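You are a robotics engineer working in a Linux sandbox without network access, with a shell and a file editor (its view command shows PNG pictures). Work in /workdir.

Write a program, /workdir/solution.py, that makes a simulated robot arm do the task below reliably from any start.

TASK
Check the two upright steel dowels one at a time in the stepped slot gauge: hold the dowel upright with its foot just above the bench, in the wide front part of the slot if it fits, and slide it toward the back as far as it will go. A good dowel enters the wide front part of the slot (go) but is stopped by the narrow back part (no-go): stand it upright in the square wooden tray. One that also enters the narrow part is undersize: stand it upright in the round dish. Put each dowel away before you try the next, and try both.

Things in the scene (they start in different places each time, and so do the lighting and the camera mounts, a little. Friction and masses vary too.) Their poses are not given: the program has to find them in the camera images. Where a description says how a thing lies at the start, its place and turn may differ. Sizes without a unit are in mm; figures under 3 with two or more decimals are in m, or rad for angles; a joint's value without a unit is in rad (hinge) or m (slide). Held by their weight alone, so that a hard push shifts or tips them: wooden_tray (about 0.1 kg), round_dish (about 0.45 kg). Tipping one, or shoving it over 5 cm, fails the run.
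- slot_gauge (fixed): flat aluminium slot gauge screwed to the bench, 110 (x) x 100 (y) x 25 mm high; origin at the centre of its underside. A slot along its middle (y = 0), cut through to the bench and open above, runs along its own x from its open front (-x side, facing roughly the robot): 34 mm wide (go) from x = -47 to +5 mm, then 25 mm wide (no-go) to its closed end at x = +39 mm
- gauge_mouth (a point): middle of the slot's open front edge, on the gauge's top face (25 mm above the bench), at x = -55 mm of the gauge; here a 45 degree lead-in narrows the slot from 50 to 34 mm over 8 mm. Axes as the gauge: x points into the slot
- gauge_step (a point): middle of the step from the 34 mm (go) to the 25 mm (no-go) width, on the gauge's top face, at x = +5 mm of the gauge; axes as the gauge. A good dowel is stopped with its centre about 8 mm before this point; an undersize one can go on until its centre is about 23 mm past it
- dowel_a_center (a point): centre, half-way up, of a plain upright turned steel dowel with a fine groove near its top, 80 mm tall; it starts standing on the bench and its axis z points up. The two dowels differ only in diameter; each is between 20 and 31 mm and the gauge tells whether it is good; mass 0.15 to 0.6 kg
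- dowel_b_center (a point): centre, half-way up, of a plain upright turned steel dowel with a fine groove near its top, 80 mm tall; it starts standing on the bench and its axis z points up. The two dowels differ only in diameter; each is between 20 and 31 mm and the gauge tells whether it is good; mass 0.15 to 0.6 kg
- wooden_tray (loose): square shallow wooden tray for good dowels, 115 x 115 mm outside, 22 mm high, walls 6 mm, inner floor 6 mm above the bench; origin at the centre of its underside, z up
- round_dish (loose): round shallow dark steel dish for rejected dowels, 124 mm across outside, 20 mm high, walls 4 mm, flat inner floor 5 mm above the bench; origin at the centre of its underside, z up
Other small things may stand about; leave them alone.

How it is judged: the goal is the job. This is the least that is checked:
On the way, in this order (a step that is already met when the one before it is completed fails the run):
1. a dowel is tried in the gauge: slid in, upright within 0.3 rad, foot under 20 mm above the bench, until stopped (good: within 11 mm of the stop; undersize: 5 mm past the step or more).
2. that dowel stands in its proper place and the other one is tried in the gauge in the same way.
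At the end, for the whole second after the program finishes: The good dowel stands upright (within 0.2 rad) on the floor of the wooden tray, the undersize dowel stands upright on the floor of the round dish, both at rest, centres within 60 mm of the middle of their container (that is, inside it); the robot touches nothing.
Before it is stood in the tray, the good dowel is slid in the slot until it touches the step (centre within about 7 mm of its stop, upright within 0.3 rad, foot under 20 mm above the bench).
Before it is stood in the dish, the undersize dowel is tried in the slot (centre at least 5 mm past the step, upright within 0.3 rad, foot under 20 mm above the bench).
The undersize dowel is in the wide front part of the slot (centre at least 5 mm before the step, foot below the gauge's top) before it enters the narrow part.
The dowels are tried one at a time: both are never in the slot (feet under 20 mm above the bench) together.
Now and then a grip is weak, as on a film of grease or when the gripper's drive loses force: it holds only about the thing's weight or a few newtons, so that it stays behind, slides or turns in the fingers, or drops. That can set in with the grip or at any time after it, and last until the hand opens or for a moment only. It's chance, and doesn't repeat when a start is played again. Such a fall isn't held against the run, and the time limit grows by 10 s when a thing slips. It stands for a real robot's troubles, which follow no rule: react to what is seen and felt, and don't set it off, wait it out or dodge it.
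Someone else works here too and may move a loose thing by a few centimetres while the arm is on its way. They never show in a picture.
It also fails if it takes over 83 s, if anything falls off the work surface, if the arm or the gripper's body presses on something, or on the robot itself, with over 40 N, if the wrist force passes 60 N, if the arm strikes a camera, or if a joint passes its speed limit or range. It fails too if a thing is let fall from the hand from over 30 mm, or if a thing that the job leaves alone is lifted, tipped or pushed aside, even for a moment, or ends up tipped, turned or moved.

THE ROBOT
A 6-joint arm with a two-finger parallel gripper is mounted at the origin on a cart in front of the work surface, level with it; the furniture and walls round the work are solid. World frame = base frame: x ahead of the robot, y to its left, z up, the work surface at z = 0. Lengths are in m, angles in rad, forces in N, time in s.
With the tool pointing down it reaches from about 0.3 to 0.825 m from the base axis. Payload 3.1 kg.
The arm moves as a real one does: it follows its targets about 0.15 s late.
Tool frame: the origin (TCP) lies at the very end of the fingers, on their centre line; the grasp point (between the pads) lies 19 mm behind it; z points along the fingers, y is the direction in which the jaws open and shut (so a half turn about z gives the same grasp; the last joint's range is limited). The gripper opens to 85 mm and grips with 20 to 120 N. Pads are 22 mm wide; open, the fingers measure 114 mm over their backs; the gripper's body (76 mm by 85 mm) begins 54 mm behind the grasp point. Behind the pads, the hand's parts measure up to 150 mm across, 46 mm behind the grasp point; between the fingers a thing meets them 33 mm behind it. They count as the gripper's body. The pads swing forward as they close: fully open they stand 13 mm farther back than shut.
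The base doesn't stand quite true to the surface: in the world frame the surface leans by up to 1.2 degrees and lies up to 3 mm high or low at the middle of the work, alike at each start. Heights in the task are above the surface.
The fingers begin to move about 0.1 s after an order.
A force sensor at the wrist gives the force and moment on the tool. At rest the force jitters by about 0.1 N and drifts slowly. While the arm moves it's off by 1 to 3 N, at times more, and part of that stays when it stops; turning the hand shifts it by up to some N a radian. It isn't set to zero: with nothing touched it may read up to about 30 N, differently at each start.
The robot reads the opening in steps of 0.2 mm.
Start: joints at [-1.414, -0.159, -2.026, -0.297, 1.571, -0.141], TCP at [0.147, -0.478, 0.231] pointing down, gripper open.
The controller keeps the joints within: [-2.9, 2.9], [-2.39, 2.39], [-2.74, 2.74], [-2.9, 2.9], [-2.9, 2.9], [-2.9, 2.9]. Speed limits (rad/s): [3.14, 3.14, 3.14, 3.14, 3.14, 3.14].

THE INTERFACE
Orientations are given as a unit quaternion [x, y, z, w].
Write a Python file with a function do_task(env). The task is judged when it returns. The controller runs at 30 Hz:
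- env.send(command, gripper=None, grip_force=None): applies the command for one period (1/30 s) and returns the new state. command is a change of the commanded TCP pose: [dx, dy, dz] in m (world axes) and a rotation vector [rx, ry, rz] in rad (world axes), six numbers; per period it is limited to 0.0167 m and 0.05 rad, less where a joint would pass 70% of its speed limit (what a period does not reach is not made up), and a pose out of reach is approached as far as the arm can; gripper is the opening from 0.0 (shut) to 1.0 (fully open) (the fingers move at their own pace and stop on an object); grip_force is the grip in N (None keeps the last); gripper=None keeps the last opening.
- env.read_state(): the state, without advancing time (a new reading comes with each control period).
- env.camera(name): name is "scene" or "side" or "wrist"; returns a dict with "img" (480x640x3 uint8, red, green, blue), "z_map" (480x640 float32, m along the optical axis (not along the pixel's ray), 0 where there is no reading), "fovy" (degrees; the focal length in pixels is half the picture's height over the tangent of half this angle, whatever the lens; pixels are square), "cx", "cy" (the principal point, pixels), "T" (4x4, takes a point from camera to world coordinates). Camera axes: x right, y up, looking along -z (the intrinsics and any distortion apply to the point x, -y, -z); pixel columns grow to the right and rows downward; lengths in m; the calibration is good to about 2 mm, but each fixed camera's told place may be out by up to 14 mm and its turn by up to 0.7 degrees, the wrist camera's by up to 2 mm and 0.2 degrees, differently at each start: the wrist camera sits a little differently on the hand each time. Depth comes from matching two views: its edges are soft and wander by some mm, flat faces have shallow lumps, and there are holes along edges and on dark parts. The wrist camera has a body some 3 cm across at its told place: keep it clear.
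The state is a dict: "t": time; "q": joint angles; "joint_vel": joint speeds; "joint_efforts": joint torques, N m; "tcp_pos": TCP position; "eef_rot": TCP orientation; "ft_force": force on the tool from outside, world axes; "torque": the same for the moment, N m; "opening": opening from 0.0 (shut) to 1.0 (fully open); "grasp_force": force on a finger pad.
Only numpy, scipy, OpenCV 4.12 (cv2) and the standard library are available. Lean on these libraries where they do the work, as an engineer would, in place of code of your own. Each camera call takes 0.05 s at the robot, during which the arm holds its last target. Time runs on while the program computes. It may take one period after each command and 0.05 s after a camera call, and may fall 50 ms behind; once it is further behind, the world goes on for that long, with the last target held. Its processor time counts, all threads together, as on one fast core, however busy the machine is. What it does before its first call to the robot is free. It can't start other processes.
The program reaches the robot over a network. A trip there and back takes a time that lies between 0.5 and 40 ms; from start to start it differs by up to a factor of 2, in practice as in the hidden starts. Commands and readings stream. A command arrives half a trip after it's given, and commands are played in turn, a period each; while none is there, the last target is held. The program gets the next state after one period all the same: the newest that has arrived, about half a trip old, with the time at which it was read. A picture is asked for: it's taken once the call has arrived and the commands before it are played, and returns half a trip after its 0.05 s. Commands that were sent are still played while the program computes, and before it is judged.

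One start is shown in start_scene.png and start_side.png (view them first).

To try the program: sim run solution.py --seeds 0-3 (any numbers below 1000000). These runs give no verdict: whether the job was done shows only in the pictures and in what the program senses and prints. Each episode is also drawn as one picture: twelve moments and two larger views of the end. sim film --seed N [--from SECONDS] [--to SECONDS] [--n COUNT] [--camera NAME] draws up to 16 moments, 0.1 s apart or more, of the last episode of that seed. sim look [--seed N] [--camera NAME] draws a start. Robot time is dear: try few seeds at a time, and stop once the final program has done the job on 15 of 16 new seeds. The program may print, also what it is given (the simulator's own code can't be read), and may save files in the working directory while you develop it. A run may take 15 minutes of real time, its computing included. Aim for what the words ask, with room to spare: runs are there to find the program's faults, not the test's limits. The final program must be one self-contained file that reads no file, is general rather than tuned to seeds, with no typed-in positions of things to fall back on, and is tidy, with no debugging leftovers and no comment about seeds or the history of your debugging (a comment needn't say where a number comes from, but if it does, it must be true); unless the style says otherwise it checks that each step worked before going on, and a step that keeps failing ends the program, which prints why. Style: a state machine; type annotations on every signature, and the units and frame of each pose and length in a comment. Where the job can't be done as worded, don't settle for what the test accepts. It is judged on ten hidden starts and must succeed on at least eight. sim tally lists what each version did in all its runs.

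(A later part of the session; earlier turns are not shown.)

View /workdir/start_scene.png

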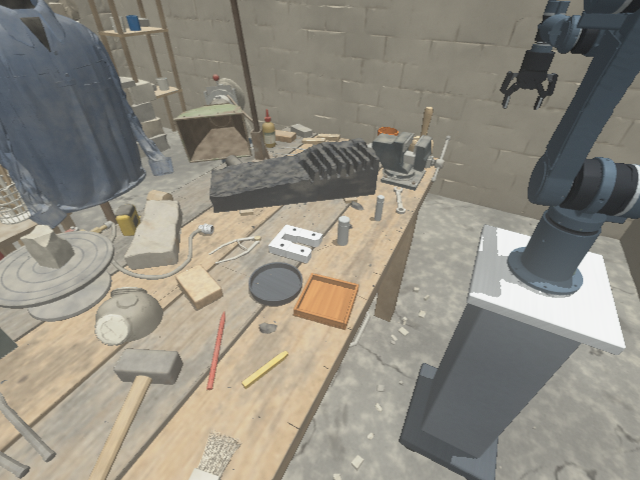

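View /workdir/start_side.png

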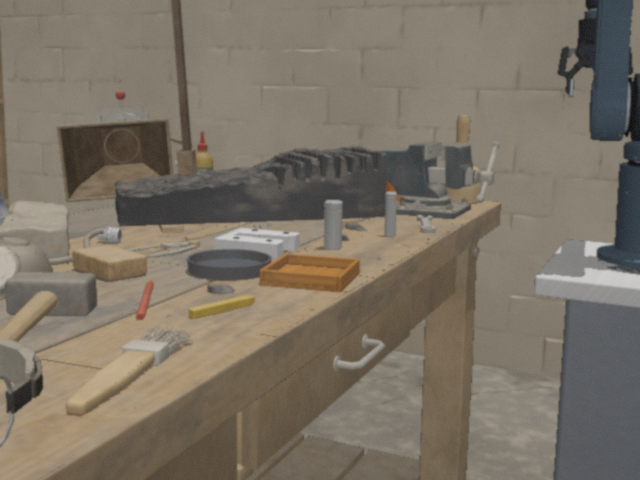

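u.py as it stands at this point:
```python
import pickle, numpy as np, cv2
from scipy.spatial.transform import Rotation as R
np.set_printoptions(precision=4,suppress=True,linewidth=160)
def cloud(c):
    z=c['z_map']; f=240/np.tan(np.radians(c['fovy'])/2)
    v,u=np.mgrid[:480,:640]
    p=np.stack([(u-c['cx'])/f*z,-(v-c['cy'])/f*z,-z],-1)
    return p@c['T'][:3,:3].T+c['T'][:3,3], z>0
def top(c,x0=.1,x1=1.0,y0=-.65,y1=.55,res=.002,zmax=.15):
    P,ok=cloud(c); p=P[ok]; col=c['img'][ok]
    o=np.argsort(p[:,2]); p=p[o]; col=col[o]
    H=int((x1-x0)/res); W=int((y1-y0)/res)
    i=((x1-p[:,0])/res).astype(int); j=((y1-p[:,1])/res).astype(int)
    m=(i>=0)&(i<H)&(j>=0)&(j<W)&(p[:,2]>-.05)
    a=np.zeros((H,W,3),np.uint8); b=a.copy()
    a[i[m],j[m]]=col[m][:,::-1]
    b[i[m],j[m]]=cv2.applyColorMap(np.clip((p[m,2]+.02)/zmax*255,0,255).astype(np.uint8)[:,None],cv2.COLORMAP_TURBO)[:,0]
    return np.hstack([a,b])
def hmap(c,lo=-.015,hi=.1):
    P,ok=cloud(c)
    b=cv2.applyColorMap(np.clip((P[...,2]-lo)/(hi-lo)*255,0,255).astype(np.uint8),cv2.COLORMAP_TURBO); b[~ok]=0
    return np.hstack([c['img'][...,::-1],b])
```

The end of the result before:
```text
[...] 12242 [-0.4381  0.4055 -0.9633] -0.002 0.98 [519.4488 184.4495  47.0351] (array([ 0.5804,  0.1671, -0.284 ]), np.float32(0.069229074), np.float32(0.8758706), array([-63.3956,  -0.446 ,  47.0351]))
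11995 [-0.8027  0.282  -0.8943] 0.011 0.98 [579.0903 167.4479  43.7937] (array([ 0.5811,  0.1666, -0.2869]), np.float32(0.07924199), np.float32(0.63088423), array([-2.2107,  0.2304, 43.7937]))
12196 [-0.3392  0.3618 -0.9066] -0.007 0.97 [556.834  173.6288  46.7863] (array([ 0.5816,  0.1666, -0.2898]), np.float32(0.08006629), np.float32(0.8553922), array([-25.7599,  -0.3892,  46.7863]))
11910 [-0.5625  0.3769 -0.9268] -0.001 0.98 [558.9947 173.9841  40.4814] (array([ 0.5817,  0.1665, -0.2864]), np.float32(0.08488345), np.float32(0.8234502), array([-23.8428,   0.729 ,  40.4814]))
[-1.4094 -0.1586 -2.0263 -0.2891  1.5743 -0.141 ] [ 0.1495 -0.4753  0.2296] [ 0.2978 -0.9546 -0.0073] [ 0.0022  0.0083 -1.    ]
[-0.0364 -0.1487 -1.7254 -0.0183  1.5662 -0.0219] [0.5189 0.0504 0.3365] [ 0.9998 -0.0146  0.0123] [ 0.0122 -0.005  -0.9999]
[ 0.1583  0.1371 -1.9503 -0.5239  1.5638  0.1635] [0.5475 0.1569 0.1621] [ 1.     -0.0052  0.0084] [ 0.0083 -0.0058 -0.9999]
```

```bash
cd /workdir; cat > solution.py <<'E'
"""Try two dowels in a stepped slot gauge and stand each in the container it belongs in.

Units are m, rad, N and s throughout. Frames:
  world  the robot's base frame, used only when talking to the robot.
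  bench  the world frame levelled on the measured work surface: z = 0 on it, z up.
  tool   origin at the TCP, z along the fingers, y along the jaws' travel, camera on +x.
  gauge, tray, dish  origin at the centre of the underside; the gauge's x points into the slot.
Poses are in the bench frame unless a comment names another.
"""
from __future__ import annotations

from collections import Counter, deque
from dataclasses import dataclass
from enum import Enum, auto
from typing import Any, Callable, Iterator

import cv2
import numpy as np
from scipy import ndimage, optimize
from scipy.spatial.transform import Rotation

Array = np.ndarray
Guard = Callable[[], bool]  # polled during a move; True stops the move

PERIOD = 1 / 30  # s
UP = np.array([0.0, 0.0, 1.0])

# The parts: lengths in m; x values in the gauge frame, heights above the bench.
DOWEL_LENGTH = 0.080
GAUGE_HEIGHT = 0.025
MOUTH_X, LEAD_IN_END_X, STEP_X, SLOT_END_X = -0.055, -0.047, 0.005, 0.039
GO_WIDTH, NO_GO_WIDTH = 0.034, 0.025
TRAY_FLOOR, DISH_FLOOR = 0.006, 0.005

# The hand.
MAX_WIDTH = 0.085  # m between the open pads
PICK_WIDTH = 0.070  # m between the pads on the way down round a dowel
GRIP_DEPTH = 0.042  # m from the dowel's top down to the TCP
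GRIP_FORCE, MAX_GRIP_FORCE = 70.0, 120.0  # N
WRIST_RANGE = 2.4  # rad the hand may be turned away from pointing its camera outward

# The motions.
TRAVEL_SPEED, NEAR_SPEED, CARRY_SPEED = 0.40, 0.15, 0.11  # m/s
SLIDE_SPEED, TOUCH_SPEED = 0.025, 0.015  # m/s
TURN_SPEED = 1.1  # rad/s
BUMP_FORCE, STOP_FORCE, TOUCH_FORCE = 12.0, 5.0, 2.0  # N
FOOT_GAP = 0.007  # m under the dowel's foot while it is in the slot
CLEARANCE = 0.010  # m kept between whatever moves and whatever stands on the bench
HOVER_GAP = 0.025  # m between the TCP and the top of the dowel it hovers over
MAX_SETBACKS = 4  # failures of one step, for one dowel, that end the program

# TCP positions (m, world) from which the wrist camera covers the bench within reach.
SURVEY_VIEWS = np.array([[0.54, 0.17, 0.41], [0.54, -0.03, 0.41],
                         [0.50, 0.35, 0.41], [0.66, 0.17, 0.38]])

CELL = 0.003  # m, the grid of every height map


class Setback(Exception):
    """A step did not work; the state machine may try again."""


class Slip(Setback):
    """The dowel has moved in the fingers or left them."""


# ---------------------------------------------------------------- geometry

def unit(vector: Array) -> Array:
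    return vector / np.linalg.norm(vector)


def wrap(angle: float) -> float:
    return (angle + np.pi) % (2 * np.pi) - np.pi


def azimuth(vector: Array) -> float:
    return float(np.arctan2(vector[1], vector[0]))


def angle_between(a: Array, b: Array) -> float:
    return float(np.arctan2(np.linalg.norm(np.cross(a, b)), a @ b))


def turn_onto(source: Array, goal: Array) -> Rotation:
    """The least rotation that takes one direction onto another."""
    return Rotation.align_vectors([goal], [source])[0]


def hand_rotation(yaw: float, lean: float = 0.0) -> Rotation:
    """Tool pointing down, camera toward `yaw`, then leant toward the camera by `lean` (rad)."""
    return Rotation.from_euler("ZYX", [yaw, lean, np.pi])


@dataclass(frozen=True)
class Pose:
    pos: Array  # m, in the parent frame
    rot: Rotation  # own axes to the parent's

    def apply(self, points: Array) -> Array:
        """Points (m) from this frame to the parent frame."""
        points = np.asarray(points, dtype=float)
        matrix = np.column_stack([self.rot.as_matrix(), self.pos])
        if points.size == 0:
            return points
        return cv2.transform(points.reshape(-1, 1, 3), matrix).reshape(points.shape)

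    def inv(self) -> Pose:
        return Pose(-self.rot.inv().apply(self.pos), self.rot.inv())

    def __mul__(self, other: Pose) -> Pose:
        return Pose(self.apply(other.pos), self.rot * other.rot)

    def shifted(self, offset: Array) -> Pose:
        """Moved by `offset` (m, parent frame)."""
        return Pose(self.pos + offset, self.rot)

    def at_height(self, z: float) -> Pose:
        return self.shifted((z - self.pos[2]) * UP)

    def toward(self, goal: Pose, share: float) -> Pose:
        turn = (goal.rot * self.rot.inv()).as_rotvec()
        return Pose(self.pos + share * (goal.pos - self.pos),
                    Rotation.from_rotvec(share * turn) * self.rot)


@dataclass(frozen=True)
class Cylinder:
    """A dowel as the camera sees it; whoever holds one says in which frame."""
    centre: Array  # m
    axis: Array  # unit vector from the foot to the top
    radius: float  # m

    @property
    def foot(self) -> Array:
        return self.centre - self.axis * DOWEL_LENGTH / 2

    @property
    def top(self) -> Array:
        return self.centre + self.axis * DOWEL_LENGTH / 2

    @property
    def tilt(self) -> float:
        """Angle (rad) from upright, for a cylinder in the bench frame."""
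        return angle_between(self.axis, UP)

    def moved(self, pose: Pose) -> Cylinder:
        return Cylinder(pose.apply(self.centre), pose.rot.apply(self.axis), self.radius)

    def distance(self, points: Array) -> Array:
        """Signed distance (m) of points from the surface, positive outside."""
        offset = points - self.centre
        along = np.einsum("ij,j->i", offset, self.axis)
        side = np.sqrt(np.maximum(np.einsum("ij,ij->i", offset, offset) - along ** 2, 0))
        side, end = side - self.radius, np.abs(along) - DOWEL_LENGTH / 2
        return np.minimum(np.maximum(side, end), 0) + np.hypot(side.clip(0), end.clip(0))

    def outline(self) -> Array:
        """Points (m) round the foot and round the middle, for clearance checks."""
        angles = np.arange(8) * np.pi / 4
        ring = self.radius * np.column_stack([np.cos(angles), np.sin(angles), 0 * angles])
        ring = turn_onto(UP, self.axis).apply(ring)
        return np.vstack([self.foot + ring, self.centre + ring, self.top + ring])


def hand_outline(width: float) -> Array:
    """Points (m, tool frame) on the hand, camera and wrist with the pads `width` m apart."""
    half = width / 2
    boxes = [  # centre x, half size in x, half size in y, z
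        (0.0, 0.011, half + 0.008, 0.0), (0.0, 0.012, half + 0.016, -0.025),
        (0.0, 0.018, half + 0.026, -0.045), (0.0, 0.020, 0.075, -0.065),
        (0.0, 0.038, 0.043, -0.073), (0.071, 0.016, 0.016, -0.128),
        (0.0, 0.040, 0.045, -0.120), (0.0, 0.050, 0.050, -0.170),
        (0.0, 0.055, 0.055, -0.220), (0.0, 0.060, 0.060, -0.280), (0.0, 0.060, 0.060, -0.340)]
    points = [(x + dx, dy, z) for x, half_x, half_y, z in boxes
              for dx in np.linspace(-half_x, half_x, 2 + int(half_x / 0.012))
              for dy in np.linspace(-half_y, half_y, 2 + int(half_y / 0.012))]
    return np.array([p for p in points if p[2] < -0.05 or abs(p[1]) > half])


# ---------------------------------------------------------------- perception

@dataclass(frozen=True)
class View:
    """One picture from the wrist camera."""
    grey: Array  # (rows, columns) brightness
    cloud: Array  # (rows, columns, 3) m, bench frame
    valid: Array  # pixels that have a depth
    clear: Array  # valid pixels that show neither the hand nor what it holds
    tool: Pose  # where the tool was

    @property
    def points(self) -> Array:
        return self.cloud[self.clear]


def thinned(points: Array, count: int) -> Array:
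    return points[::max(1, len(points) // count)]


def fit_bench(points: Array) -> Pose:
    """The bench frame in the frame of `points` (m), which is already roughly level."""
    near = thinned(points[np.abs(points[:, 2]) < 0.02], 4000)
    if len(near) < 500:
        raise Setback("the work surface is not in view")
    plane = optimize.least_squares(lambda k: near[:, :2] @ k[:2] + k[2] - near[:, 2], np.zeros(3),
                                   loss="cauchy", f_scale=0.001).x
    return Pose(plane[2] * UP, turn_onto(UP, np.array([-plane[0], -plane[1], 1.0])))


def rasterise(points: Array, corner: Array, cells: int) -> tuple[Array, Array]:
    """Mean height (m) per cell of a square grid from `corner` (m), and the cells that were seen."""
    index = np.floor((points[:, :2] - corner) / CELL).astype(int)
    inside = ((index >= 0) & (index < cells)).all(axis=1)
    flat = index[inside, 0] * cells + index[inside, 1]
    count = np.bincount(flat, minlength=cells ** 2)
    heights = np.bincount(flat, points[inside, 2], cells ** 2) / np.maximum(count, 1)
    return heights.reshape(cells, cells).astype(np.float32), count.reshape(cells, cells) > 0


def disc(radius: float) -> Array:
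    """A structuring element of the given radius (m) on the height-map grid."""
    size = 2 * round(radius / CELL) + 1
    return cv2.getStructuringElement(cv2.MORPH_ELLIPSE, (size, size))


class Terrain:
    """The last height seen at each spot of the bench, for keeping clear of things."""
    CORNER = np.array([0.0, -0.45])  # m
    CELLS = 400

    def __init__(self) -> None:
        self.heights = np.zeros((self.CELLS, self.CELLS), np.float32)  # m
        self.seen = np.zeros((self.CELLS, self.CELLS), bool)
        self.centres = self.CORNER + CELL * (0.5 + np.moveaxis(np.indices(self.seen.shape), 0, -1))

    def update(self, points: Array) -> None:
        heights, seen = rasterise(points, self.CORNER, self.CELLS)
        self.heights[seen] = heights[seen]
        self.seen |= seen

    def erase(self, dowel: Cylinder) -> None:
        """Forget a dowel that is now in the hand, along with its blurred edge."""
        cells = np.flatnonzero(np.abs(self.centres - dowel.centre[:2]).max(axis=-1) < DOWEL_LENGTH)
        flat = self.heights.reshape(-1)
        tops = np.column_stack([self.centres.reshape(-1, 2)[cells], flat[cells]])
        flat[cells[dowel.distance(tops) < 0.010]] = 0.0

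    def lookup(self, grid: Array, points: Array) -> Array:
        index = np.floor((points[..., :2] - self.CORNER) / CELL).astype(int).clip(0, self.CELLS - 1)
        return grid[index[..., 0], index[..., 1]]

    def swollen(self, margin: float) -> Array:
        """The height map with everything on it widened by `margin` (m)."""
        return cv2.dilate(cv2.medianBlur(self.heights, 3), disc(margin)).clip(0)

    def gap(self, grid: Array, points: Array) -> float:
        """The least height (m) of `points` over the height map `grid`."""
        return float((points[..., 2] - self.lookup(grid, points)).min())

    def bare_spots(self, radius: float, near: Array) -> Array:
        """Points (m) with bare bench for `radius` m around, the nearest to `near` first."""
        heights = cv2.medianBlur(self.heights, 3)
        bare = self.seen & (heights < 0.004) & (heights > -0.03)
        bare = cv2.morphologyEx(bare.astype(np.uint8), cv2.MORPH_CLOSE, disc(CELL))
        spots = self.centres[cv2.erode(bare, disc(radius)) > 0]
        spots = spots[np.argsort(np.linalg.norm(spots - near[:2], axis=1))]
        return np.column_stack([spots, np.zeros(len(spots))])


def gauge_heights(x: Array, y: Array) -> Array:
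    width = np.where(x < STEP_X, GO_WIDTH + 2 * (LEAD_IN_END_X - x).clip(0), NO_GO_WIDTH)
    slot = (x < SLOT_END_X) & (np.abs(y) < width / 2)
    return GAUGE_HEIGHT * ((np.abs(x) < 0.055) & (np.abs(y) < 0.050) & ~slot)


def tray_heights(x: Array, y: Array) -> Array:
    reach = np.maximum(np.abs(x), np.abs(y))
    return np.select([reach < 0.0515, reach < 0.0575], [TRAY_FLOOR, 0.022])


def dish_heights(x: Array, y: Array) -> Array:
    reach = np.hypot(x, y)
    return np.select([reach < 0.058, reach < 0.062], [DISH_FLOOR, 0.020])


class Fixture:
    """The gauge, tray or dish: a known relief that is located by matching it to the depth."""
    HALF = 0.090  # m, half the side of the square the relief is drawn on
    STEP = 0.0005  # m per pixel of the relief
    MAX_HEIGHT = 0.035  # m, taller things count as this high
    MIN_SEEN = 0.30  # share of the relief that must be in view
    MAX_MISFIT = 0.40  # squared height error over squared height

    def __init__(self, name: str, heights: Callable[[Array, Array], Array], floor: float,
                 border: float, yaws: Array) -> None:
        """`heights` and `floor` in m; `border` m of bare bench count too; `yaws` to search, rad."""
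        self.name, self.floor, self.yaws = name, floor, yaws
        self.pose: Pose | None = None
        ticks = np.arange(-self.HALF, self.HALF + self.STEP / 2, self.STEP)
        sharp = heights(*np.meshgrid(ticks, ticks, indexing="ij"))
        self.relief = ndimage.gaussian_filter(sharp, 0.0015 / self.STEP)
        self.region = (ndimage.distance_transform_edt(sharp == 0) * self.STEP < border) * 1.0
        side = round(self.HALF / CELL)
        grid = CELL * (np.moveaxis(np.indices((2 * side + 1,) * 2), 0, -1) - side)
        self.templates = [[self._sample(image, grid, np.array([0, 0, yaw])).astype(np.float32)
                           for image in (self.relief, self.region)] for yaw in yaws]

    def _sample(self, image: Array, xy: Array, place: Array) -> Array:
        """`image` at the bench points `xy` (m) with the fixture at `place` = x, y (m), yaw (rad)."""
        dx, dy = xy[..., 0] - place[0], xy[..., 1] - place[1]
        cos, sin = np.cos(place[2]), np.sin(place[2])
        local = np.stack([cos * dx + sin * dy, cos * dy - sin * dx])
        return ndimage.map_coordinates(image, (local + self.HALF) / self.STEP, order=1)

    def _search(self, points: Array, near: Array, reach: float) -> Array | None:
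        """The best x, y (m) and yaw (rad) on the grid, judged on the cells that were seen."""
        cells = 2 * int((reach + self.HALF) / CELL) + 1
        corner = near[:2] - cells * CELL / 2
        heights, seen = rasterise(points, corner, cells)
        best, least = None, self.MAX_MISFIT
        for yaw, (relief, region) in zip(self.yaws, self.templates):
            model, cross, data = (cv2.matchTemplate(image, kernel, cv2.TM_CCORR) for image, kernel in (
                (seen.astype(np.float32), region * relief ** 2), (heights, region * relief),
                (heights ** 2, region)))
            misfit = (data - 2 * cross + model) / np.maximum(model, 1e-9)
            misfit[model < self.MIN_SEEN * (region * relief ** 2).sum()] = np.inf
            cell = np.unravel_index(misfit.argmin(), misfit.shape)
            if misfit[cell] < least:
                least = misfit[cell]
                best = np.append(corner + CELL * (np.array(cell) + len(relief) / 2), yaw)
        return best

    def locate(self, points: Array, near: Array, reach: float) -> bool:
        """Update the pose from `points` (m), searching within `reach` m of `near`."""
        points = points[np.abs(points[:, :2] - near[:2]).max(axis=1) < reach + self.HALF]
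        points[:, 2] = points[:, 2].clip(0, self.MAX_HEIGHT)
        guess = self._search(points, near, reach)
        if guess is None:
            return False
        points = thinned(points[self._sample(self.region, points, guess) > 0.5], 5000)
        x, y, yaw = optimize.least_squares(
            lambda place: self._sample(self.relief, points, place) - points[:, 2], guess,
            x_scale=[0.001, 0.001, 0.02], loss="soft_l1", f_scale=0.003, max_nfev=12).x
        self.pose = Pose(np.array([x, y, 0.0]), Rotation.from_euler("z", yaw))
        return True

    @property
    def yaw(self) -> float:
        return float(self.pose.rot.as_rotvec()[2])


def fit_cylinder(points: Array, guess: Cylinder) -> tuple[Cylinder, float]:
    """The dowel near `guess` that best fits `points` (m), and the share of them lying on it."""
    points = thinned(points, 500)
    axes = turn_onto(UP, guess.axis).as_matrix()

    def build(x: Array) -> Cylinder:
        return Cylinder(guess.centre + x[:3], unit(axes @ [x[3], x[4], 1.0]), guess.radius)

    fit = optimize.least_squares(lambda x: build(x).distance(points), np.zeros(5), loss="cauchy",
                                 f_scale=0.001, x_scale=[0.001] * 3 + [0.03] * 2, max_nfev=30)
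    return build(fit.x), float(np.mean(np.abs(fit.fun) < 0.002))


def find_standing_dowels(points: Array) -> list[Cylinder]:
    """Dowels standing on the bench or a fixture: lone round tops of the right size and height."""
    high = points[(points[:, 2] > 0.060) & (points[:, 2] < 0.2)]
    _, seen = rasterise(high, Terrain.CORNER, Terrain.CELLS)
    labels, _ = ndimage.label(cv2.dilate(seen.astype(np.uint8), disc(CELL)))
    index = np.floor((high[:, :2] - Terrain.CORNER) / CELL).astype(int).clip(0, Terrain.CELLS - 1)
    owner = labels[index[:, 0], index[:, 1]]
    dowels = []
    for label, box in enumerate(ndimage.find_objects(labels), start=1):
        blob = high[owner == label]
        if len(blob) < 60 or max(side.stop - side.start for side in box) * CELL > 0.060:
            continue
        face = blob[blob[:, 2] > np.percentile(blob[:, 2], 90) - 0.004]
        top = float(np.median(face[:, 2]))
        hull = cv2.convexHull((1000 * face[:, :2]).astype(np.float32))  # mm
        centre, radius = cv2.minEnclosingCircle(hull)
        is_round = cv2.contourArea(hull) > 0.65 * np.pi * radius ** 2
        if is_round and 7.5 < radius < 19 and -0.006 < top - DOWEL_LENGTH < GAUGE_HEIGHT + 0.005:
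            middle = np.append(np.array(centre) / 1000, top - DOWEL_LENGTH / 2)
            dowels.append(Cylinder(middle, UP, radius / 1000))
    return dowels


def find_held_dowel(view: View, expected: Cylinder) -> Cylinder | None:
    """The dowel between the pads; `expected` and the result are in the tool frame."""
    points = view.cloud[view.valid & (view.cloud[..., 2] > GAUGE_HEIGHT + 0.003)]
    points = view.tool.inv().apply(points)
    x, y, z = points.T
    points = points[(np.abs(y) < expected.radius - 0.003) & (np.abs(x) < 0.065)
                    & (z > -0.049) & (z < 0.085)]
    if len(points) < 500:
        return None
    best, best_share = None, 0.55
    for sink, swing in ((0, 0), (0.02, 0), (0.02, 0.5), (0.02, -0.5), (0.01, 1.0), (0.01, -1.0)):
        axis = Rotation.from_euler("y", swing).apply(expected.axis)
        fit, share = fit_cylinder(points, Cylinder(expected.centre - sink * axis, axis, expected.radius))
        if share > best_share and abs(fit.centre[1]) < 0.006:
            best, best_share = fit, share
        if best_share > 0.9:
            break
    return best


# ---------------------------------------------------------------- the arm

class Arm:
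    """Moves, senses and takes pictures in the bench frame."""

    def __init__(self, env: Any) -> None:
        self.env = env
        self.bench = Pose(np.zeros(3), Rotation.identity())  # bench frame in the world
        self.state: dict[str, Any] = env.read_state()
        self.wrenches: deque[Array] = deque(maxlen=4)
        self._record()
        self.target = self.pose  # the TCP pose last commanded

    def _record(self) -> None:
        wrench = np.array([self.state["ft_force"], self.state["torque"]])
        self.wrenches.append(self.bench.rot.inv().apply(wrench))

    @property
    def pose(self) -> Pose:
        world = Pose(np.asarray(self.state["tcp_pos"]), Rotation.from_quat(self.state["eef_rot"]))
        return self.bench.inv() * world

    @property
    def force(self) -> Array:
        """Smoothed force (N) on the tool; it has an unknown offset."""
        return np.mean(self.wrenches, axis=0)[0]

    @property
    def torque(self) -> Array:
        """Smoothed moment (N m) on the tool; it has an unknown offset."""
        return np.mean(self.wrenches, axis=0)[1]

    @property
    def width(self) -> float:
        """Distance (m) between the pads."""
        return self.state["opening"] * MAX_WIDTH

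    @property
    def yaw(self) -> float:
        """The `yaw` (rad) of hand_rotation that matches the commanded pose."""
        return wrap(azimuth(self.target.rot.apply([0, 1, 0])) + np.pi / 2)

    def level(self, correction: Pose) -> None:
        """Adopt `correction`, a pose in the present bench frame, as the bench frame."""
        self.bench = self.bench * correction
        self.target = self.pose

    def step(self, target: Pose, **grip: float) -> None:
        """Command the TCP pose `target` for one period."""
        change = [target.pos - self.target.pos, (target.rot * self.target.rot.inv()).as_rotvec()]
        self.state = self.env.send(self.bench.rot.apply(change).ravel(), **grip)
        self.target = target
        self._record()

    def settle(self) -> None:
        """Hold the target until the arm is at rest."""
        recent = deque([self.pose.pos], maxlen=4)
        for _ in range(24):
            self.step(self.target)
            recent.append(self.pose.pos)
            if len(recent) == recent.maxlen and np.linalg.norm(recent[-1] - recent[0]) < 0.0004:
                return

    def halt(self) -> None:
        """Stop where the arm is now rather than where it was told to be."""
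        here = self.pose
        steps = 1 + int(max(np.linalg.norm(here.pos - self.target.pos) / 0.012,
                            (here.rot * self.target.rot.inv()).magnitude() / 0.04))
        for left in range(steps, 0, -1):
            self.step(self.target.toward(here, 1 / left))
        self.settle()

    def glide(self, goal: Pose, speed: float, guard: Guard | None = None) -> bool:
        """Move straight to `goal` at up to `speed` m/s; False if `guard` stopped the move."""
        start = self.target
        duration = max(np.linalg.norm(goal.pos - start.pos) / speed,
                       (goal.rot * start.rot.inv()).magnitude() / TURN_SPEED)
        ramp = np.hanning(int(np.clip(duration / PERIOD, 5, 14)))[1:-1]
        profile = np.convolve(np.ones(1 + int(duration / PERIOD)), ramp)
        for share in np.cumsum(profile) / profile.sum():
            self.step(start.toward(goal, share))
            if guard is not None and guard():
                self.halt()
                return False
        return True

    def move(self, *waypoints: Pose, speed: float) -> None:
        """Move through `waypoints`, where nothing should be in the way, and come to rest."""
        for waypoint in waypoints:
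            rest = self.force
            if not self.glide(waypoint, speed, lambda: np.linalg.norm(self.force - rest) > BUMP_FORCE):
                raise Setback("the hand bumped into something")
        self.settle()
        if np.linalg.norm(self.pose.pos - self.target.pos) > 0.010:
            self.target = self.pose
            raise Setback("the arm did not reach its goal")

    def set_jaws(self, width: float, force: float = GRIP_FORCE) -> None:
        """Order a width (m) and grip force (N) without waiting for the fingers."""
        self.step(self.target, gripper=min(width / MAX_WIDTH, 1.0), grip_force=force)

    def work_jaws(self, width: float) -> None:
        """Order a width (m) and wait until the fingers have stopped."""
        self.set_jaws(width)
        recent: deque[float] = deque(maxlen=4)
        for count in range(45):
            self.step(self.target)
            recent.append(self.width)
            if count > 7 and np.ptp(recent) < 0.0003:
                return

    def look(self, holding: bool) -> View:
        """Take a wrist picture; the arm should be at rest."""
        shot = self.env.camera("wrist")
        tool, depth = self.pose, shot["z_map"]
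        focal = depth.shape[0] / 2 / np.tan(np.radians(shot["fovy"]) / 2)  # pixels
        rows, columns = np.ogrid[:depth.shape[0], :depth.shape[1]]
        local = np.dstack([(columns - shot["cx"]) / focal * depth,
                           (shot["cy"] - rows) / focal * depth, -depth])  # m, camera frame
        camera = self.bench.inv() * Pose(shot["T"][:3, 3], Rotation.from_matrix(shot["T"][:3, :3]))
        x, y, z = cv2.split((tool.inv() * camera).apply(local))
        valid = depth > 0
        own = valid & (z < 0.003) & (np.abs(x) < 0.045) & (np.abs(y) < 0.08)
        if holding:
            own |= valid & (z < 0.06) & (np.abs(x) < 0.045) & (np.abs(y) < self.width / 2 + 0.002) \
                & (camera.apply(local)[..., 2] > GAUGE_HEIGHT + 0.003)
        else:
            own &= (np.abs(y) > self.width / 2 - 0.006) | (z < -0.049)
        own = cv2.dilate(own.astype(np.uint8), np.ones((19, 19), np.uint8)) > 0
        grey = cv2.cvtColor(shot["img"], cv2.COLOR_RGB2GRAY)
        return View(grey, camera.apply(local), valid, valid & ~own, tool)


# ---------------------------------------------------------------- the job

class State(Enum):
    SURVEY = auto()
    CHOOSE = auto()
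    PICK = auto()
    ENTER_GAUGE = auto()
    SLIDE = auto()
    DELIVER = auto()
    FIND = auto()
    RESCUE = auto()
    FINAL_CHECK = auto()
    DONE = auto()


@dataclass
class Dowel:
    """What is known of one dowel."""
    body: Cylinder  # bench frame, as last seen
    home: Fixture | None = None  # the container that the gauge has sent it to
    put_away: bool = False


class Job:
    """The state machine: each state is a method that returns the next state."""

    def __init__(self, env: Any) -> None:
        self.gauge = Fixture("gauge", gauge_heights, 0.0, 0.018, np.radians(np.arange(-80, 81, 8)))
        self.tray = Fixture("tray", tray_heights, TRAY_FLOOR, 0.008, np.radians(np.arange(0, 90, 6)))
        self.dish = Fixture("dish", dish_heights, DISH_FLOOR, 0.008, np.zeros(1))
        self.terrain = Terrain()
        self.dowels: list[Dowel] = []
        self.dowel: Dowel | None = None  # the one being worked on
        self.held: Cylinder | None = None  # tool frame; None while the hand is empty
        self.weight = 0.0  # N, of the held dowel
        self.setbacks: Counter[State] = Counter()
        self.arm = Arm(env)

    def run(self) -> None:
        state = State.SURVEY
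        while state is not State.DONE:
            try:
                state = getattr(self, state.name.lower())()
            except Setback as setback:
                self.report(f"{state.name}: {setback}")
                self.setbacks[state] += 1
                if self.setbacks[state] >= MAX_SETBACKS:
                    self.report(f"giving up: {state.name} keeps failing ({setback})")
                    return
                state = self.after_setback(state)
        self.report("both dowels are tried and stand where they belong")

    def after_setback(self, state: State) -> State:
        if self.held is not None:
            return State.RESCUE
        return state if state in (State.SURVEY, State.FINAL_CHECK) else State.FIND

    def report(self, text: str) -> None:
        print(f"{self.arm.state['t']:5.1f} s  {text}")

    # ------------------------------------------------------------ states

    def survey(self) -> State:
        """Find the work surface, the three fixtures and both dowels."""
        for position in SURVEY_VIEWS:
            self.arm.move(Pose(position, hand_rotation(0.0)), speed=TRAVEL_SPEED)
            self.arm.level(fit_bench(self.arm.look(holding=False).points))
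            points = self.look().points
            for fixture in (self.gauge, self.tray, self.dish):
                if fixture.pose is None:
                    fixture.locate(points, position, 0.27)
            for body in find_standing_dowels(points):
                if abs(body.foot[2]) < 0.006 and self.nearest_dowel(body.centre, 0.05) is None:
                    self.dowels.append(Dowel(body))
            if len(self.dowels) >= 2 and all(f.pose for f in (self.gauge, self.tray, self.dish)):
                self.dowels.sort(key=lambda d: np.linalg.norm(d.body.foot - self.slot_point(MOUTH_X)))
                del self.dowels[2:]
                return State.CHOOSE
        missing = [f.name for f in (self.gauge, self.tray, self.dish) if f.pose is None]
        raise Setback(f"saw {len(self.dowels)} dowels; fixtures not found: {missing}")

    def choose(self) -> State:
        """Take the dowel nearer the gauge's mouth first, as it may stand in the other's way."""
        waiting = [dowel for dowel in self.dowels if not dowel.put_away]
        if not waiting:
            return State.FINAL_CHECK
        self.dowel = waiting[0]
        self.setbacks.clear()
        return State.PICK

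    def pick(self) -> State:
        """Grip the standing dowel from above, looking again on the way in case it was moved."""
        self.arm.set_jaws(PICK_WIDTH)
        grasp = self.plan_pick()
        self.travel(grasp.shifted((GRIP_DEPTH + HOVER_GAP) * UP))
        for _ in range(3):
            if self.sight_dowel(0.08) < 0.006:
                break
            self.arm.move(self.plan_pick().shifted((GRIP_DEPTH + HOVER_GAP) * UP), speed=NEAR_SPEED)
        self.arm.move(self.plan_pick(self.arm.yaw), speed=NEAR_SPEED)
        if self.sight_dowel(0.015) > 0.002:
            self.arm.move(self.plan_pick(self.arm.yaw), speed=NEAR_SPEED)
        unloaded = self.arm.force
        self.grip()
        self.carry(self.arm.target.shifted(0.012 * UP), speed=CARRY_SPEED, watch=False)
        self.check_hold()
        self.weight = float((unloaded - self.arm.force)[2])
        self.report(f"holding a dowel {2000 * self.held.radius:.1f} mm across, {self.weight:.1f} N")
        return State.ENTER_GAUGE if self.dowel.home is None else State.DELIVER

    def enter_gauge(self) -> State:
        """Bring the foot to just above the bench before the mouth, lined up with the slot."""
        grid = self.terrain.swollen(self.held.radius + CLEARANCE)
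        x = MOUTH_X - self.held.radius - CLEARANCE - 2 * CELL
        if self.terrain.lookup(grid, self.slot_point(x)) > 0.004:
            x = MOUTH_X - 0.008  # no room further out: come down inside the lead-in
        self.carry_over(self.slot_point(x), self.gauge.yaw, FOOT_GAP)
        self.carry(self.hand_for(self.slot_point(x) + FOOT_GAP * UP, self.gauge.yaw), watch=False)
        if not self.gauge.locate(self.check_hold().points, self.gauge.pose.pos, 0.015):
            raise Setback("the gauge is not where it was seen")
        return State.SLIDE

    def slide(self) -> State:
        """Slide the dowel back until the gauge stops it; where it stops is the verdict."""
        radius = self.held.radius
        start = self.hand_for(self.slot_point(MOUTH_X - 0.006) + FOOT_GAP * UP, self.gauge.yaw)
        self.carry(start, speed=2 * SLIDE_SPEED)
        rest = self.arm.force
        stopped = False
        for limit in (STEP_X + 0.004, SLOT_END_X - radius + 0.008):
            stopped = self.push_along_slot(limit, rest)
            self.check_hold()
            if stopped:
                break
        x, y, z = self.gauge.pose.inv().apply(self.dowel.body.foot)
        if not stopped or abs(y) > 0.006 or z > 0.015:
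            raise Setback("the dowel did not come to a stop in the slot")
        if abs(x + radius - SLOT_END_X) < 0.005:
            self.dowel.home = self.dish
        elif 2 * radius > NO_GO_WIDTH - 0.0005 and STEP_X - 0.014 < x < STEP_X + 0.002:
            self.dowel.home = self.tray
        else:
            raise Setback(f"the dowel jammed {1000 * (x - STEP_X):+.0f} mm from the step")
        self.report(f"stopped {1000 * (x - STEP_X):+.1f} mm from the step: "
                    + ("good" if self.dowel.home is self.tray else "undersize"))
        free = self.hand_for(self.slot_point(x - 0.007) + FOOT_GAP * UP, self.gauge.yaw)
        self.carry(free, watch=False)
        return State.DELIVER

    def deliver(self) -> State:
        """Stand the dowel in the middle of its container, following the container if it moves."""
        home = self.dowel.home
        for _ in range(4):
            aim = home.pose.pos
            self.carry_over(aim, self.arm.yaw, home.floor + 2 * CLEARANCE)
            if not home.locate(self.check_hold().points, aim, 0.07):
                raise Setback(f"the {home.name} is not in view")
            if np.linalg.norm(home.pose.pos - aim) < 0.012:
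                break
        self.set_down(home.pose.pos + home.floor * UP)
        return State.FIND

    def find(self) -> State:
        """With an empty hand, see where the dowel is and decide what it needs next."""
        self.arm.set_jaws(PICK_WIDTH)
        self.rise(DOWEL_LENGTH + 2 * HOVER_GAP)
        self.sight_dowel(0.08)
        self.dowel.put_away = self.stands_at_home(self.dowel, self.look())
        return State.CHOOSE if self.dowel.put_away else State.PICK

    def rescue(self) -> State:
        """The hold can't be trusted: stand the dowel down nearby so as to grip it afresh."""
        self.arm.set_jaws(0.0, MAX_GRIP_FORCE)
        if self.measure_hold(self.look()) is None:
            self.release()
            return State.FIND
        body = self.dowel.body
        if body.tilt < 0.08 and self.is_supported(body):
            self.release()
            return State.FIND
        spots = self.terrain.bare_spots(body.radius + CLEARANCE, body.foot)
        if len(spots) == 0:
            raise Setback("no bare bench to stand the dowel on")
        self.carry_over(spots[0], self.arm.yaw, 0.004)
        self.set_down(spots[0])
        return State.FIND

    def final_check(self) -> State:
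        """Look over both containers once more from well above them."""
        middle = (self.tray.pose.pos + self.dish.pose.pos) / 2
        self.arm.move(Pose(middle + [0.02, 0.0, 0.26], hand_rotation(0.0)), speed=TRAVEL_SPEED)
        view = self.look()
        for dowel in self.dowels:
            dowel.put_away = self.stands_at_home(dowel, view)
            if not dowel.put_away:
                self.dowel = dowel
                self.report(f"the {dowel.home.name} does not show its dowel")
                return State.FIND
        return State.DONE

    # ------------------------------------------------------------ seeing

    def look(self) -> View:
        view = self.arm.look(holding=self.held is not None)
        self.terrain.update(thinned(view.points, 100_000))
        if self.held is not None:
            self.terrain.erase(self.held.moved(view.tool))
        return view

    def nearest_dowel(self, point: Array, reach: float) -> Dowel | None:
        """The known dowel nearest to `point` (m), if it is within `reach` m."""
        gaps = [np.linalg.norm((dowel.body.centre - point)[:2]) for dowel in self.dowels]
        return self.dowels[int(np.argmin(gaps))] if gaps and min(gaps) < reach else None

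    def sight_dowel(self, reach: float) -> float:
        """See the dowel standing within `reach` m of its last place; returns how far off (m)."""
        last = self.dowel.body.centre
        bodies = [body for body in find_standing_dowels(self.look().points)
                  if self.nearest_dowel(body.centre, reach) is self.dowel]
        if not bodies:
            raise Setback("the dowel is not standing where it was")
        self.dowel.body = min(bodies, key=lambda body: np.linalg.norm(body.centre - last))
        return float(np.linalg.norm((self.dowel.body.centre - last)[:2]))

    def stands_at_home(self, dowel: Dowel, view: View) -> bool:
        home = dowel.home
        if home is None or not home.locate(view.points, home.pose.pos, 0.06):
            return False
        for body in find_standing_dowels(view.points):
            x, y, z = body.foot - home.pose.pos
            if np.hypot(x, y) < 0.045 and abs(z - home.floor) < 0.004:
                dowel.body = body
                self.report(f"a dowel stands {1000 * np.hypot(x, y):.0f} mm off the {home.name}'s middle")
                return True
        return False

    def is_supported(self, body: Cylinder) -> bool:
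        """Whether the foot rests on the bench or on a container's floor."""
        floors = [home.floor for home in (self.tray, self.dish)
                  if np.linalg.norm((body.foot - home.pose.pos)[:2]) < 0.05]
        return body.foot[2] < max(floors, default=0.0) + 0.003

    def slot_point(self, x: float) -> Array:
        """The point (m) on the bench under the slot's centre line at `x` (m, gauge frame)."""
        return self.gauge.pose.apply([x, 0.0, 0.0])

    # ------------------------------------------------------------ the empty hand

    def plan_pick(self, yaw: float | None = None) -> Pose:
        """The grasp of the standing dowel; if no `yaw` is given, one that leaves the hand room."""
        body = self.dowel.body
        position = body.top - GRIP_DEPTH * UP
        if yaw is None:
            self.terrain.erase(body)
            grid, outline = self.terrain.swollen(0.006), hand_outline(PICK_WIDTH)
            yaws = self.gauge.yaw + np.array([0, 0.4, -0.4, 0.8, -0.8, 1.2, -1.2, 1.57])
            yaw = max(yaws, key=lambda angle: min(0.006, self.terrain.gap(
                grid, Pose(position, hand_rotation(angle)).apply(outline))))
        return Pose(position, hand_rotation(yaw))

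    def rise(self, height: float) -> None:
        """Take the TCP straight up to at least `height` (m)."""
        if self.arm.target.pos[2] < height - 0.001:
            self.arm.move(self.arm.target.at_height(height), speed=NEAR_SPEED)

    def travel(self, goal: Pose) -> None:
        """Take the empty hand to `goal`, going over whatever lies between."""
        start, outline = self.arm.target, hand_outline(MAX_WIDTH)
        lift = 2 * CLEARANCE - self.path_gap([start, goal], outline, self.terrain.swollen(2 * CLEARANCE))
        detour = [start.shifted(lift * UP), goal.shifted(lift * UP)] if lift > 0.003 else []
        self.arm.move(*detour, goal, speed=TRAVEL_SPEED)

    def path_gap(self, path: list[Pose], outline: Array, grid: Array) -> float:
        """The least height (m) of `outline` (tool frame) over `grid` along a path of TCP poses."""
        gaps = []
        for start, goal in zip(path, path[1:]):
            count = 4 + int(np.linalg.norm(goal.pos - start.pos) / 0.012)
            gaps += [self.terrain.gap(grid, start.toward(goal, share).apply(outline))
                     for share in np.linspace(0, 1, count)]
        return min(gaps)

    # ------------------------------------------------------------ the loaded hand

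    def grip(self) -> None:
        """Close on the dowel and note how it sits in the hand."""
        self.arm.work_jaws(0.0)
        if not 0.017 < self.arm.width < GO_WIDTH:
            self.arm.work_jaws(PICK_WIDTH)
            raise Setback("the fingers did not close on a dowel")
        body = self.dowel.body.moved(self.arm.pose.inv())
        self.held = Cylinder(body.centre * [1, 0, 1], body.axis, self.arm.width / 2)

    def release(self) -> None:
        self.arm.work_jaws(PICK_WIDTH)
        self.held = None

    def measure_hold(self, view: View) -> Cylinder | None:
        """Update how the dowel sits in the hand (tool frame); None if it is no longer there."""
        if abs(self.arm.width - 2 * self.held.radius) > 0.004:
            return None
        held = find_held_dowel(view, self.held)
        if held is not None:
            self.held, self.dowel.body = held, held.moved(view.tool)
            self.terrain.erase(self.dowel.body)
        return held

    def check_hold(self) -> View:
        """Take a picture and make sure that the dowel sits in the hand as it did."""
        before = self.held
        self.dowel.body = before.moved(self.arm.pose)
        view = self.look()
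        now = self.measure_hold(view)
        if now is None:
            raise Slip("the dowel has left the fingers")
        shift, swing = np.linalg.norm(now.centre - before.centre), angle_between(now.axis, before.axis)
        if shift > 0.005 or swing > 0.08:
            raise Slip(f"the dowel slipped {1000 * shift:.0f} mm and turned {swing:.2f} rad")
        return view

    def hand_for(self, foot: Array, yaw: float) -> Pose:
        """The TCP pose that has the held dowel upright with its foot at `foot` (m)."""
        x, _, z = self.held.axis
        rot = hand_rotation(yaw, float(np.arctan2(-x, -z)))
        return Pose(foot - rot.apply(self.held.foot), rot)

    def slip_guard(self) -> Guard:
        """Fires when the hand seems to lose the dowel's weight, drag it or close further."""
        force, torque, width = self.arm.force, self.arm.torque, self.arm.width

        def slipping() -> bool:
            return ((self.arm.force - force)[2] > max(1.4, 0.6 * self.weight)
                    or np.linalg.norm(self.arm.torque - torque) > 0.35
                    or np.linalg.norm(self.arm.force - force) > STOP_FORCE
                    or abs(self.arm.width - width) > 0.0015
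                    or self.arm.state["grasp_force"] < GRIP_FORCE / 2)
        return slipping

    def bump_guard(self) -> Guard:
        force = self.arm.force
        return lambda: np.linalg.norm(self.arm.force - force) > 2 * BUMP_FORCE

    def carry(self, *waypoints: Pose, speed: float = CARRY_SPEED, watch: bool = True) -> None:
        """Move with the dowel; at any sign of trouble stop, look, and go on only if it is held."""
        guard = self.slip_guard() if watch else self.bump_guard()
        alarms = 0
        for waypoint in waypoints:
            while not self.arm.glide(waypoint, speed, guard):
                self.check_hold()
                alarms += 1
                if alarms > 3 or not watch:
                    raise Setback("the dowel is catching on something")
                guard = self.slip_guard()
        self.arm.settle()

    def carry_over(self, spot: Array, yaw: float, least_height: float) -> None:
        """Carry the dowel to above `spot` (m) by a low, clear route, so a slip is a short fall."""
        goal = self.hand_for(spot * [1, 1, 0] + least_height * UP, yaw)
        here = self.arm.target
        start = here.at_height(goal.pos[2])
        outline = np.vstack([hand_outline(self.arm.width), self.held.outline()])
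        grid = self.terrain.swollen(CLEARANCE)
        across = np.cross(UP, goal.pos - start.pos)
        best, least_cost = [], np.inf
        for bend in (0.0, 0.25, -0.25, 0.5, -0.5):
            middle = [start.toward(goal, 0.5).shifted(bend * across)] if bend else []
            route = [start, *middle, goal]
            lift = max(0.0, CLEARANCE - self.path_gap(route, outline, grid))
            if lift + 0.06 * abs(bend) < least_cost:
                best, least_cost = [pose.shifted(lift * UP) for pose in route], lift + 0.06 * abs(bend)
            if least_cost < 0.04:
                break
        self.carry(*best)

    def push_along_slot(self, limit: float, rest: Array) -> bool:
        """Slide the foot toward `limit` (m, gauge x), yielding sideways; True if it is stopped.

        `rest` is the force reading (N) with the dowel hanging free.
        """
        along, across, _ = self.gauge.pose.rot.as_matrix().T
        left = (self.slot_point(limit) - self.arm.target.apply(self.held.foot)) @ along
        for _ in range(int(left / SLIDE_SPEED / PERIOD)):
            force = self.arm.force - rest
            if -force @ along > STOP_FORCE or np.linalg.norm(force) > 2 * BUMP_FORCE:
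                break
            side = force @ across
            give = 0.001 * (side - np.clip(side, -1.5, 1.5))  # m/s
            self.arm.step(self.arm.target.shifted(PERIOD * (SLIDE_SPEED * along + give * across)))
        self.arm.settle()
        return bool((rest - self.arm.force) @ along > STOP_FORCE)

    def set_down(self, spot: Array) -> None:
        """Lower the foot onto `spot` (m) until the surface takes the weight, then let go."""
        yaw = self.arm.yaw
        self.carry(self.hand_for(spot + 0.005 * UP, yaw), speed=CARRY_SPEED / 2, watch=False)
        rest = self.arm.force
        self.arm.glide(self.hand_for(spot - 0.006 * UP, yaw), TOUCH_SPEED,
                       lambda: (self.arm.force - rest)[2] > self.weight + TOUCH_FORCE)
        self.arm.settle()
        if self.measure_hold(self.look()) is not None:
            body = self.dowel.body
            if body.tilt > 0.1 or abs(body.foot[2] - spot[2]) > 0.004:
                raise Setback("the dowel is not standing flat")
        self.release()


def do_task(env: Any) -> None:
    cv2.setNumThreads(1)
    Job(env).run()
E
cat > mk.py <<'E'
import sys
src=open('/workdir/solution.py').read()
extra=open('/workdir/devtail.py').read()
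open(sys.argv[1],'w').write(src+extra+('\n'+sys.argv[2] if len(sys.argv)>2 else ''))
E
cat > devtail.py <<'E'

import pickle, glob, traceback, time
FAULT=None
class Rec:
    def __init__(s,env): s.env=env; s.log=[]; s.pics=[]; s.job=None; s.tag=''; s.over=None; s.last=None
    def read_state(s): return s.env.read_state()
    def send(s,c,**k):
        if FAULT: c,k=FAULT(s,c,k)
        st=s.env.send(c,**k); s.log.append((s.tag,np.array(c),k,st)); return st
    def camera(s,n):
        c=s.env.camera(n); s.pics.append((s.tag,c,s.log[-1][3] if s.log else None,s.job.held)); return c
def do_task(env):
    cv2.setNumThreads(1)
    r=Rec(env); j=Job(r); r.job=j; marks=[]
    for st in State:
        n=st.name.lower()
        if hasattr(j,n):
            def w(f=getattr(j,n),n=n):
                r.tag=n; marks.append(f"{n}@{j.arm.state['t']:.1f}"); return f()
            setattr(j,n,w)
    h=j.arm.halt
    def halt(): marks.append(f"(halt {j.arm.state['t']:.1f})"); h()
    j.arm.halt=halt
    try: j.run()
    except Exception: print(traceback.format_exc())
    print(' '.join(marks))
    print('gauge',j.gauge.pose and (j.gauge.pose.pos[:2].round(3),round(j.gauge.yaw,2)),[f.pose and f.pose.pos[:2].round(3) for f in (j.tray,j.dish)])
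    fn=f'/workdir/d/r_{len(glob.glob("/workdir/d/r_*"))}.pkl'; print(fn)
    pics=[(t,c,s,None if h is None else (h.centre,h.axis,h.radius)) for t,c,s,h in r.pics]
    pickle.dump(dict(log=r.log,pics=pics,bench=(j.arm.bench.pos,j.arm.bench.rot.as_quat()),terrain=j.terrain.heights),open(fn,'wb'))
E
python3 mk.py dev.py; sim run dev.py --seeds 0-1
```

```text
seed 0: ran (15.09 s, 0.38 s of it while the program computed)
  peaks (forces smoothed over 0.04 s; joint_speed as a share of its limit): {'wrist_N': 4.03, 'joint_speed': 0.4}
  printed:
      8.0 s  holding a dowel 19.3 mm across, 1.7 N
      8.9 s  ENTER_GAUGE: the dowel is catching on something
     10.1 s  RESCUE: the dowel is catching on something
     11.3 s  RESCUE: the dowel is catching on something
     12.5 s  RESCUE: the dowel is catching on something
     13.7 s  RESCUE: the dowel is catching on something
     13.7 s  giving up: RESCUE keeps failing (the dowel is catching on something)
    survey@0.0 choose@2.8 pick@2.8 enter_gauge@8.0 (halt 8.1) (halt 8.3) (halt 8.5) (halt 8.8) rescue@8.9 (halt 9.1) (halt 9.4) (halt 9.6) (halt 9.9) rescue@10.1 (halt 10.3) (halt 10.6) (halt 10.9) (halt 11.2) rescue@11.3 (halt 11.5) (halt 11.8) (halt 12.1) (halt 12.4) rescue@12.5 (halt 12.7) (halt 13.0) (halt 13.2) (halt 13.5)
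    gauge (array([0.581, 0.168]), -0.29) [array([0.428, 0.354]), array([0.582, 0.366])]
    /workdir/d/r_0.pkl
seed 1: stopped at 83.00 s: out of time (83.0 s, 0.57 s of it while the program computed)
  peaks (forces smoothed over 0.04 s; joint_speed as a share of its limit): {'wrist_N': 20.09, 'joint_speed': 0.42}
  printed:
      7.7 s  holding a dowel 19.3 mm across, 1.9 N
     15.4 s  stopped +25.5 mm from the step: undersize
     27.6 s  holding a dowel 19.3 mm across, 2.0 N
     38.1 s  holding a dowel 19.3 mm across, 2.1 N
     47.6 s  holding a dowel 19.3 mm across, 1.9 N
     57.5 s  holding a dowel 19.3 mm across, 2.0 N
     67.1 s  holding a dowel 19.3 mm across, 1.7 N
     77.4 s  holding a dowel 19.3 mm across, 2.1 N
seed 0 drawn, picture: /workdir/pics/film_5_0.png
seed 1 drawn, picture: /workdir/pics/film_5_1.png
2 run
```

```bash
cd /workdir; cat > lg.py <<'E'
from u import *
import sys
d=pickle.load(open(f'd/r_{sys.argv[1]}.pkl','rb')); a,b=map(float,sys.argv[2:4]); k=int(sys.argv[4]) if len(sys.argv)>4 else 1
Rb=R.from_quat(d['bench'][1])
for t,c,g,s in d['log'][::k]:
    if a<=s['t']<=b: print(t,round(s['t'],2),(Rb.inv().apply(s['tcp_pos']-d['bench'][0])*1000).round(1),s['ft_force'].round(1),s['torque'].round(2),round(s['opening']*85,1),round(s['grasp_force'],1),g or '')
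E
python3 lg.py 0 6.5 9 2; ls d
```

View /workdir/pics/film_5_1.png

```text
pick 6.55 [453.5 151.1  38.7] [ 1.8  4.4 -7.7] [ 0.1  -0.01  0.01] 70.0 0.0 {'gripper': 0.0, 'grip_force': 70.0}
pick 6.62 [453.5 151.2  38.7] [ 1.9  4.7 -7.7] [ 0.1  -0.    0.01] 70.0 0.0 
pick 6.68 [453.5 151.2  38.7] [ 2.1  4.5 -7.7] [ 0.09 -0.01  0.01] 63.1 0.0 
pick 6.75 [453.4 151.2  38.7] [ 2.   4.7 -7.6] [ 0.1  -0.02  0.01] 53.3 0.0 
pick 6.82 [453.5 151.2  38.7] [ 2.   4.6 -7.8] [ 0.1  -0.01  0.02] 43.2 0.0 
pick 6.88 [453.4 151.2  38.6] [ 1.9  4.6 -7.8] [ 0.1  -0.01  0.01] 33.3 0.0 
pick 6.95 [453.5 151.2  38.7] [ 1.9  4.7 -7.7] [ 0.09 -0.    0.01] 23.2 0.0 
pick 7.02 [453.7 151.3  38.9] [ 1.7  4.9 -2.9] [0.15 0.01 0.01] 19.3 69.0 
pick 7.08 [453.6 151.3  38.8] [ 2.   4.7 -6. ] [ 0.12 -0.02  0.01] 19.3 68.7 
pick 7.15 [453.6 151.3  38.9] [ 1.9  4.7 -6.2] [ 0.11 -0.01  0.02] 19.3 68.7 
pick 7.22 [453.6 151.3  38.9] [ 2.8  5.2 -7.7] [ 0.17 -0.15  0.01] 19.3 68.7 
pick 7.28 [452.  150.7  39.5] [  1.8   4.5 -11.1] [0.1  0.03 0.01] 20.2 22.9 
pick 7.35 [451.8 150.5  43.3] [ 2.6  4.2 -8.5] [ 0.08 -0.04  0.01] 20.4 20.9 
pick 7.42 [451.4 150.5  45.7] [ 1.5  4.5 -9.2] [ 0.08 -0.01  0.01] 20.4 20.8 
pick 7.48 [451.2 150.5  47. ] [ 2.   4.7 -9.5] [ 0.1  -0.01  0.01] 20.4 20.8 
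pick 7.55 [451.1 150.4  47.7] [ 2.2  4.6 -9.5] [ 0.09 -0.02  0.01] 20.4 20.8 
pick 7.62 [451.  150.6  48. ] [ 1.9  4.7 -9.6] [0.11 0.   0.01] 20.4 20.8 
pick 7.68 [451.5 150.9  48.7] [ 1.6  4.5 -9.5] [ 0.09 -0.01  0.01] 20.4 20.8 
pick 7.75 [452.2 151.1  49.4] [ 1.9  4.7 -9.5] [ 0.1  -0.02  0.01] 20.4 20.8 
pick 7.82 [452.5 151.2  49.8] [ 2.2  4.9 -9.7] [ 0.1  -0.02  0.01] 20.4 20.8 
pick 7.88 [452.8 151.2  50. ] [ 2.1  4.6 -9.3] [ 0.09 -0.01  0.01] 20.4 20.8 
pick 7.95 [453.  151.2  50.2] [ 2.1  4.7 -9.5] [ 0.09 -0.02  0.  ] 20.4 20.8 
enter_gauge 8.08 [453.2 151.3  50.4] [ 2.2  4.7 -9.5] [ 0.1  -0.01  0.01] 20.4 20.8 
enter_gauge 8.15 [453.2 151.3  50.5] [ 2.   4.6 -9.5] [ 0.09 -0.01  0.01] 20.4 20.8 
enter_gauge 8.22 [453.4 151.3  50.6] [ 1.9  4.6 -9.4] [ 0.09 -0.01  0.01] 20.4 20.8 
enter_gauge 8.34 [453.7 151.4  50.9] [ 1.9  4.5 -9.2] [ 0.1  -0.01  0.01] 20.4 20.8 
enter_gauge 8.41 [453.7 151.4  50.9] [ 1.8  4.4 -9.5] [0.09 0.01 0.01] 20.4 20.8 
enter_gauge 8.54 [454.2 151.5  51.2] [ 2.1  4.5 -9.4] [ 0.1  -0.    0.01] 20.4 20.8 
enter_gauge 8.61 [454.2 151.5  51.3] [ 2.   4.4 -9.5] [ 0.09 -0.    0.01] 20.4 20.8 
enter_gauge 8.68 [454.2 151.5  51.3] [ 1.9  4.4 -9.5] [ 0.1  -0.    0.01] 20.4 20.8 
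enter_gauge 8.81 [454.8 151.6  51.7] [ 2.1  4.5 -9.4] [ 0.09 -0.01  0.01] 20.4 20.8 
enter_gauge 8.88 [454.8 151.6  51.7] [ 1.9  4.5 -9.7] [ 0.09 -0.    0.01] 20.4 20.8 
rescue 9.0 [455.4 151.7  52.2] [ 2.   4.3 -9.1] [ 0.09 -0.02  0.01] 20.4 20.8 {'gripper': 0.0, 'grip_force': 120.0}
r_0.pkl
s0_0.pkl
s1_0.pkl
s2_0.pkl
```

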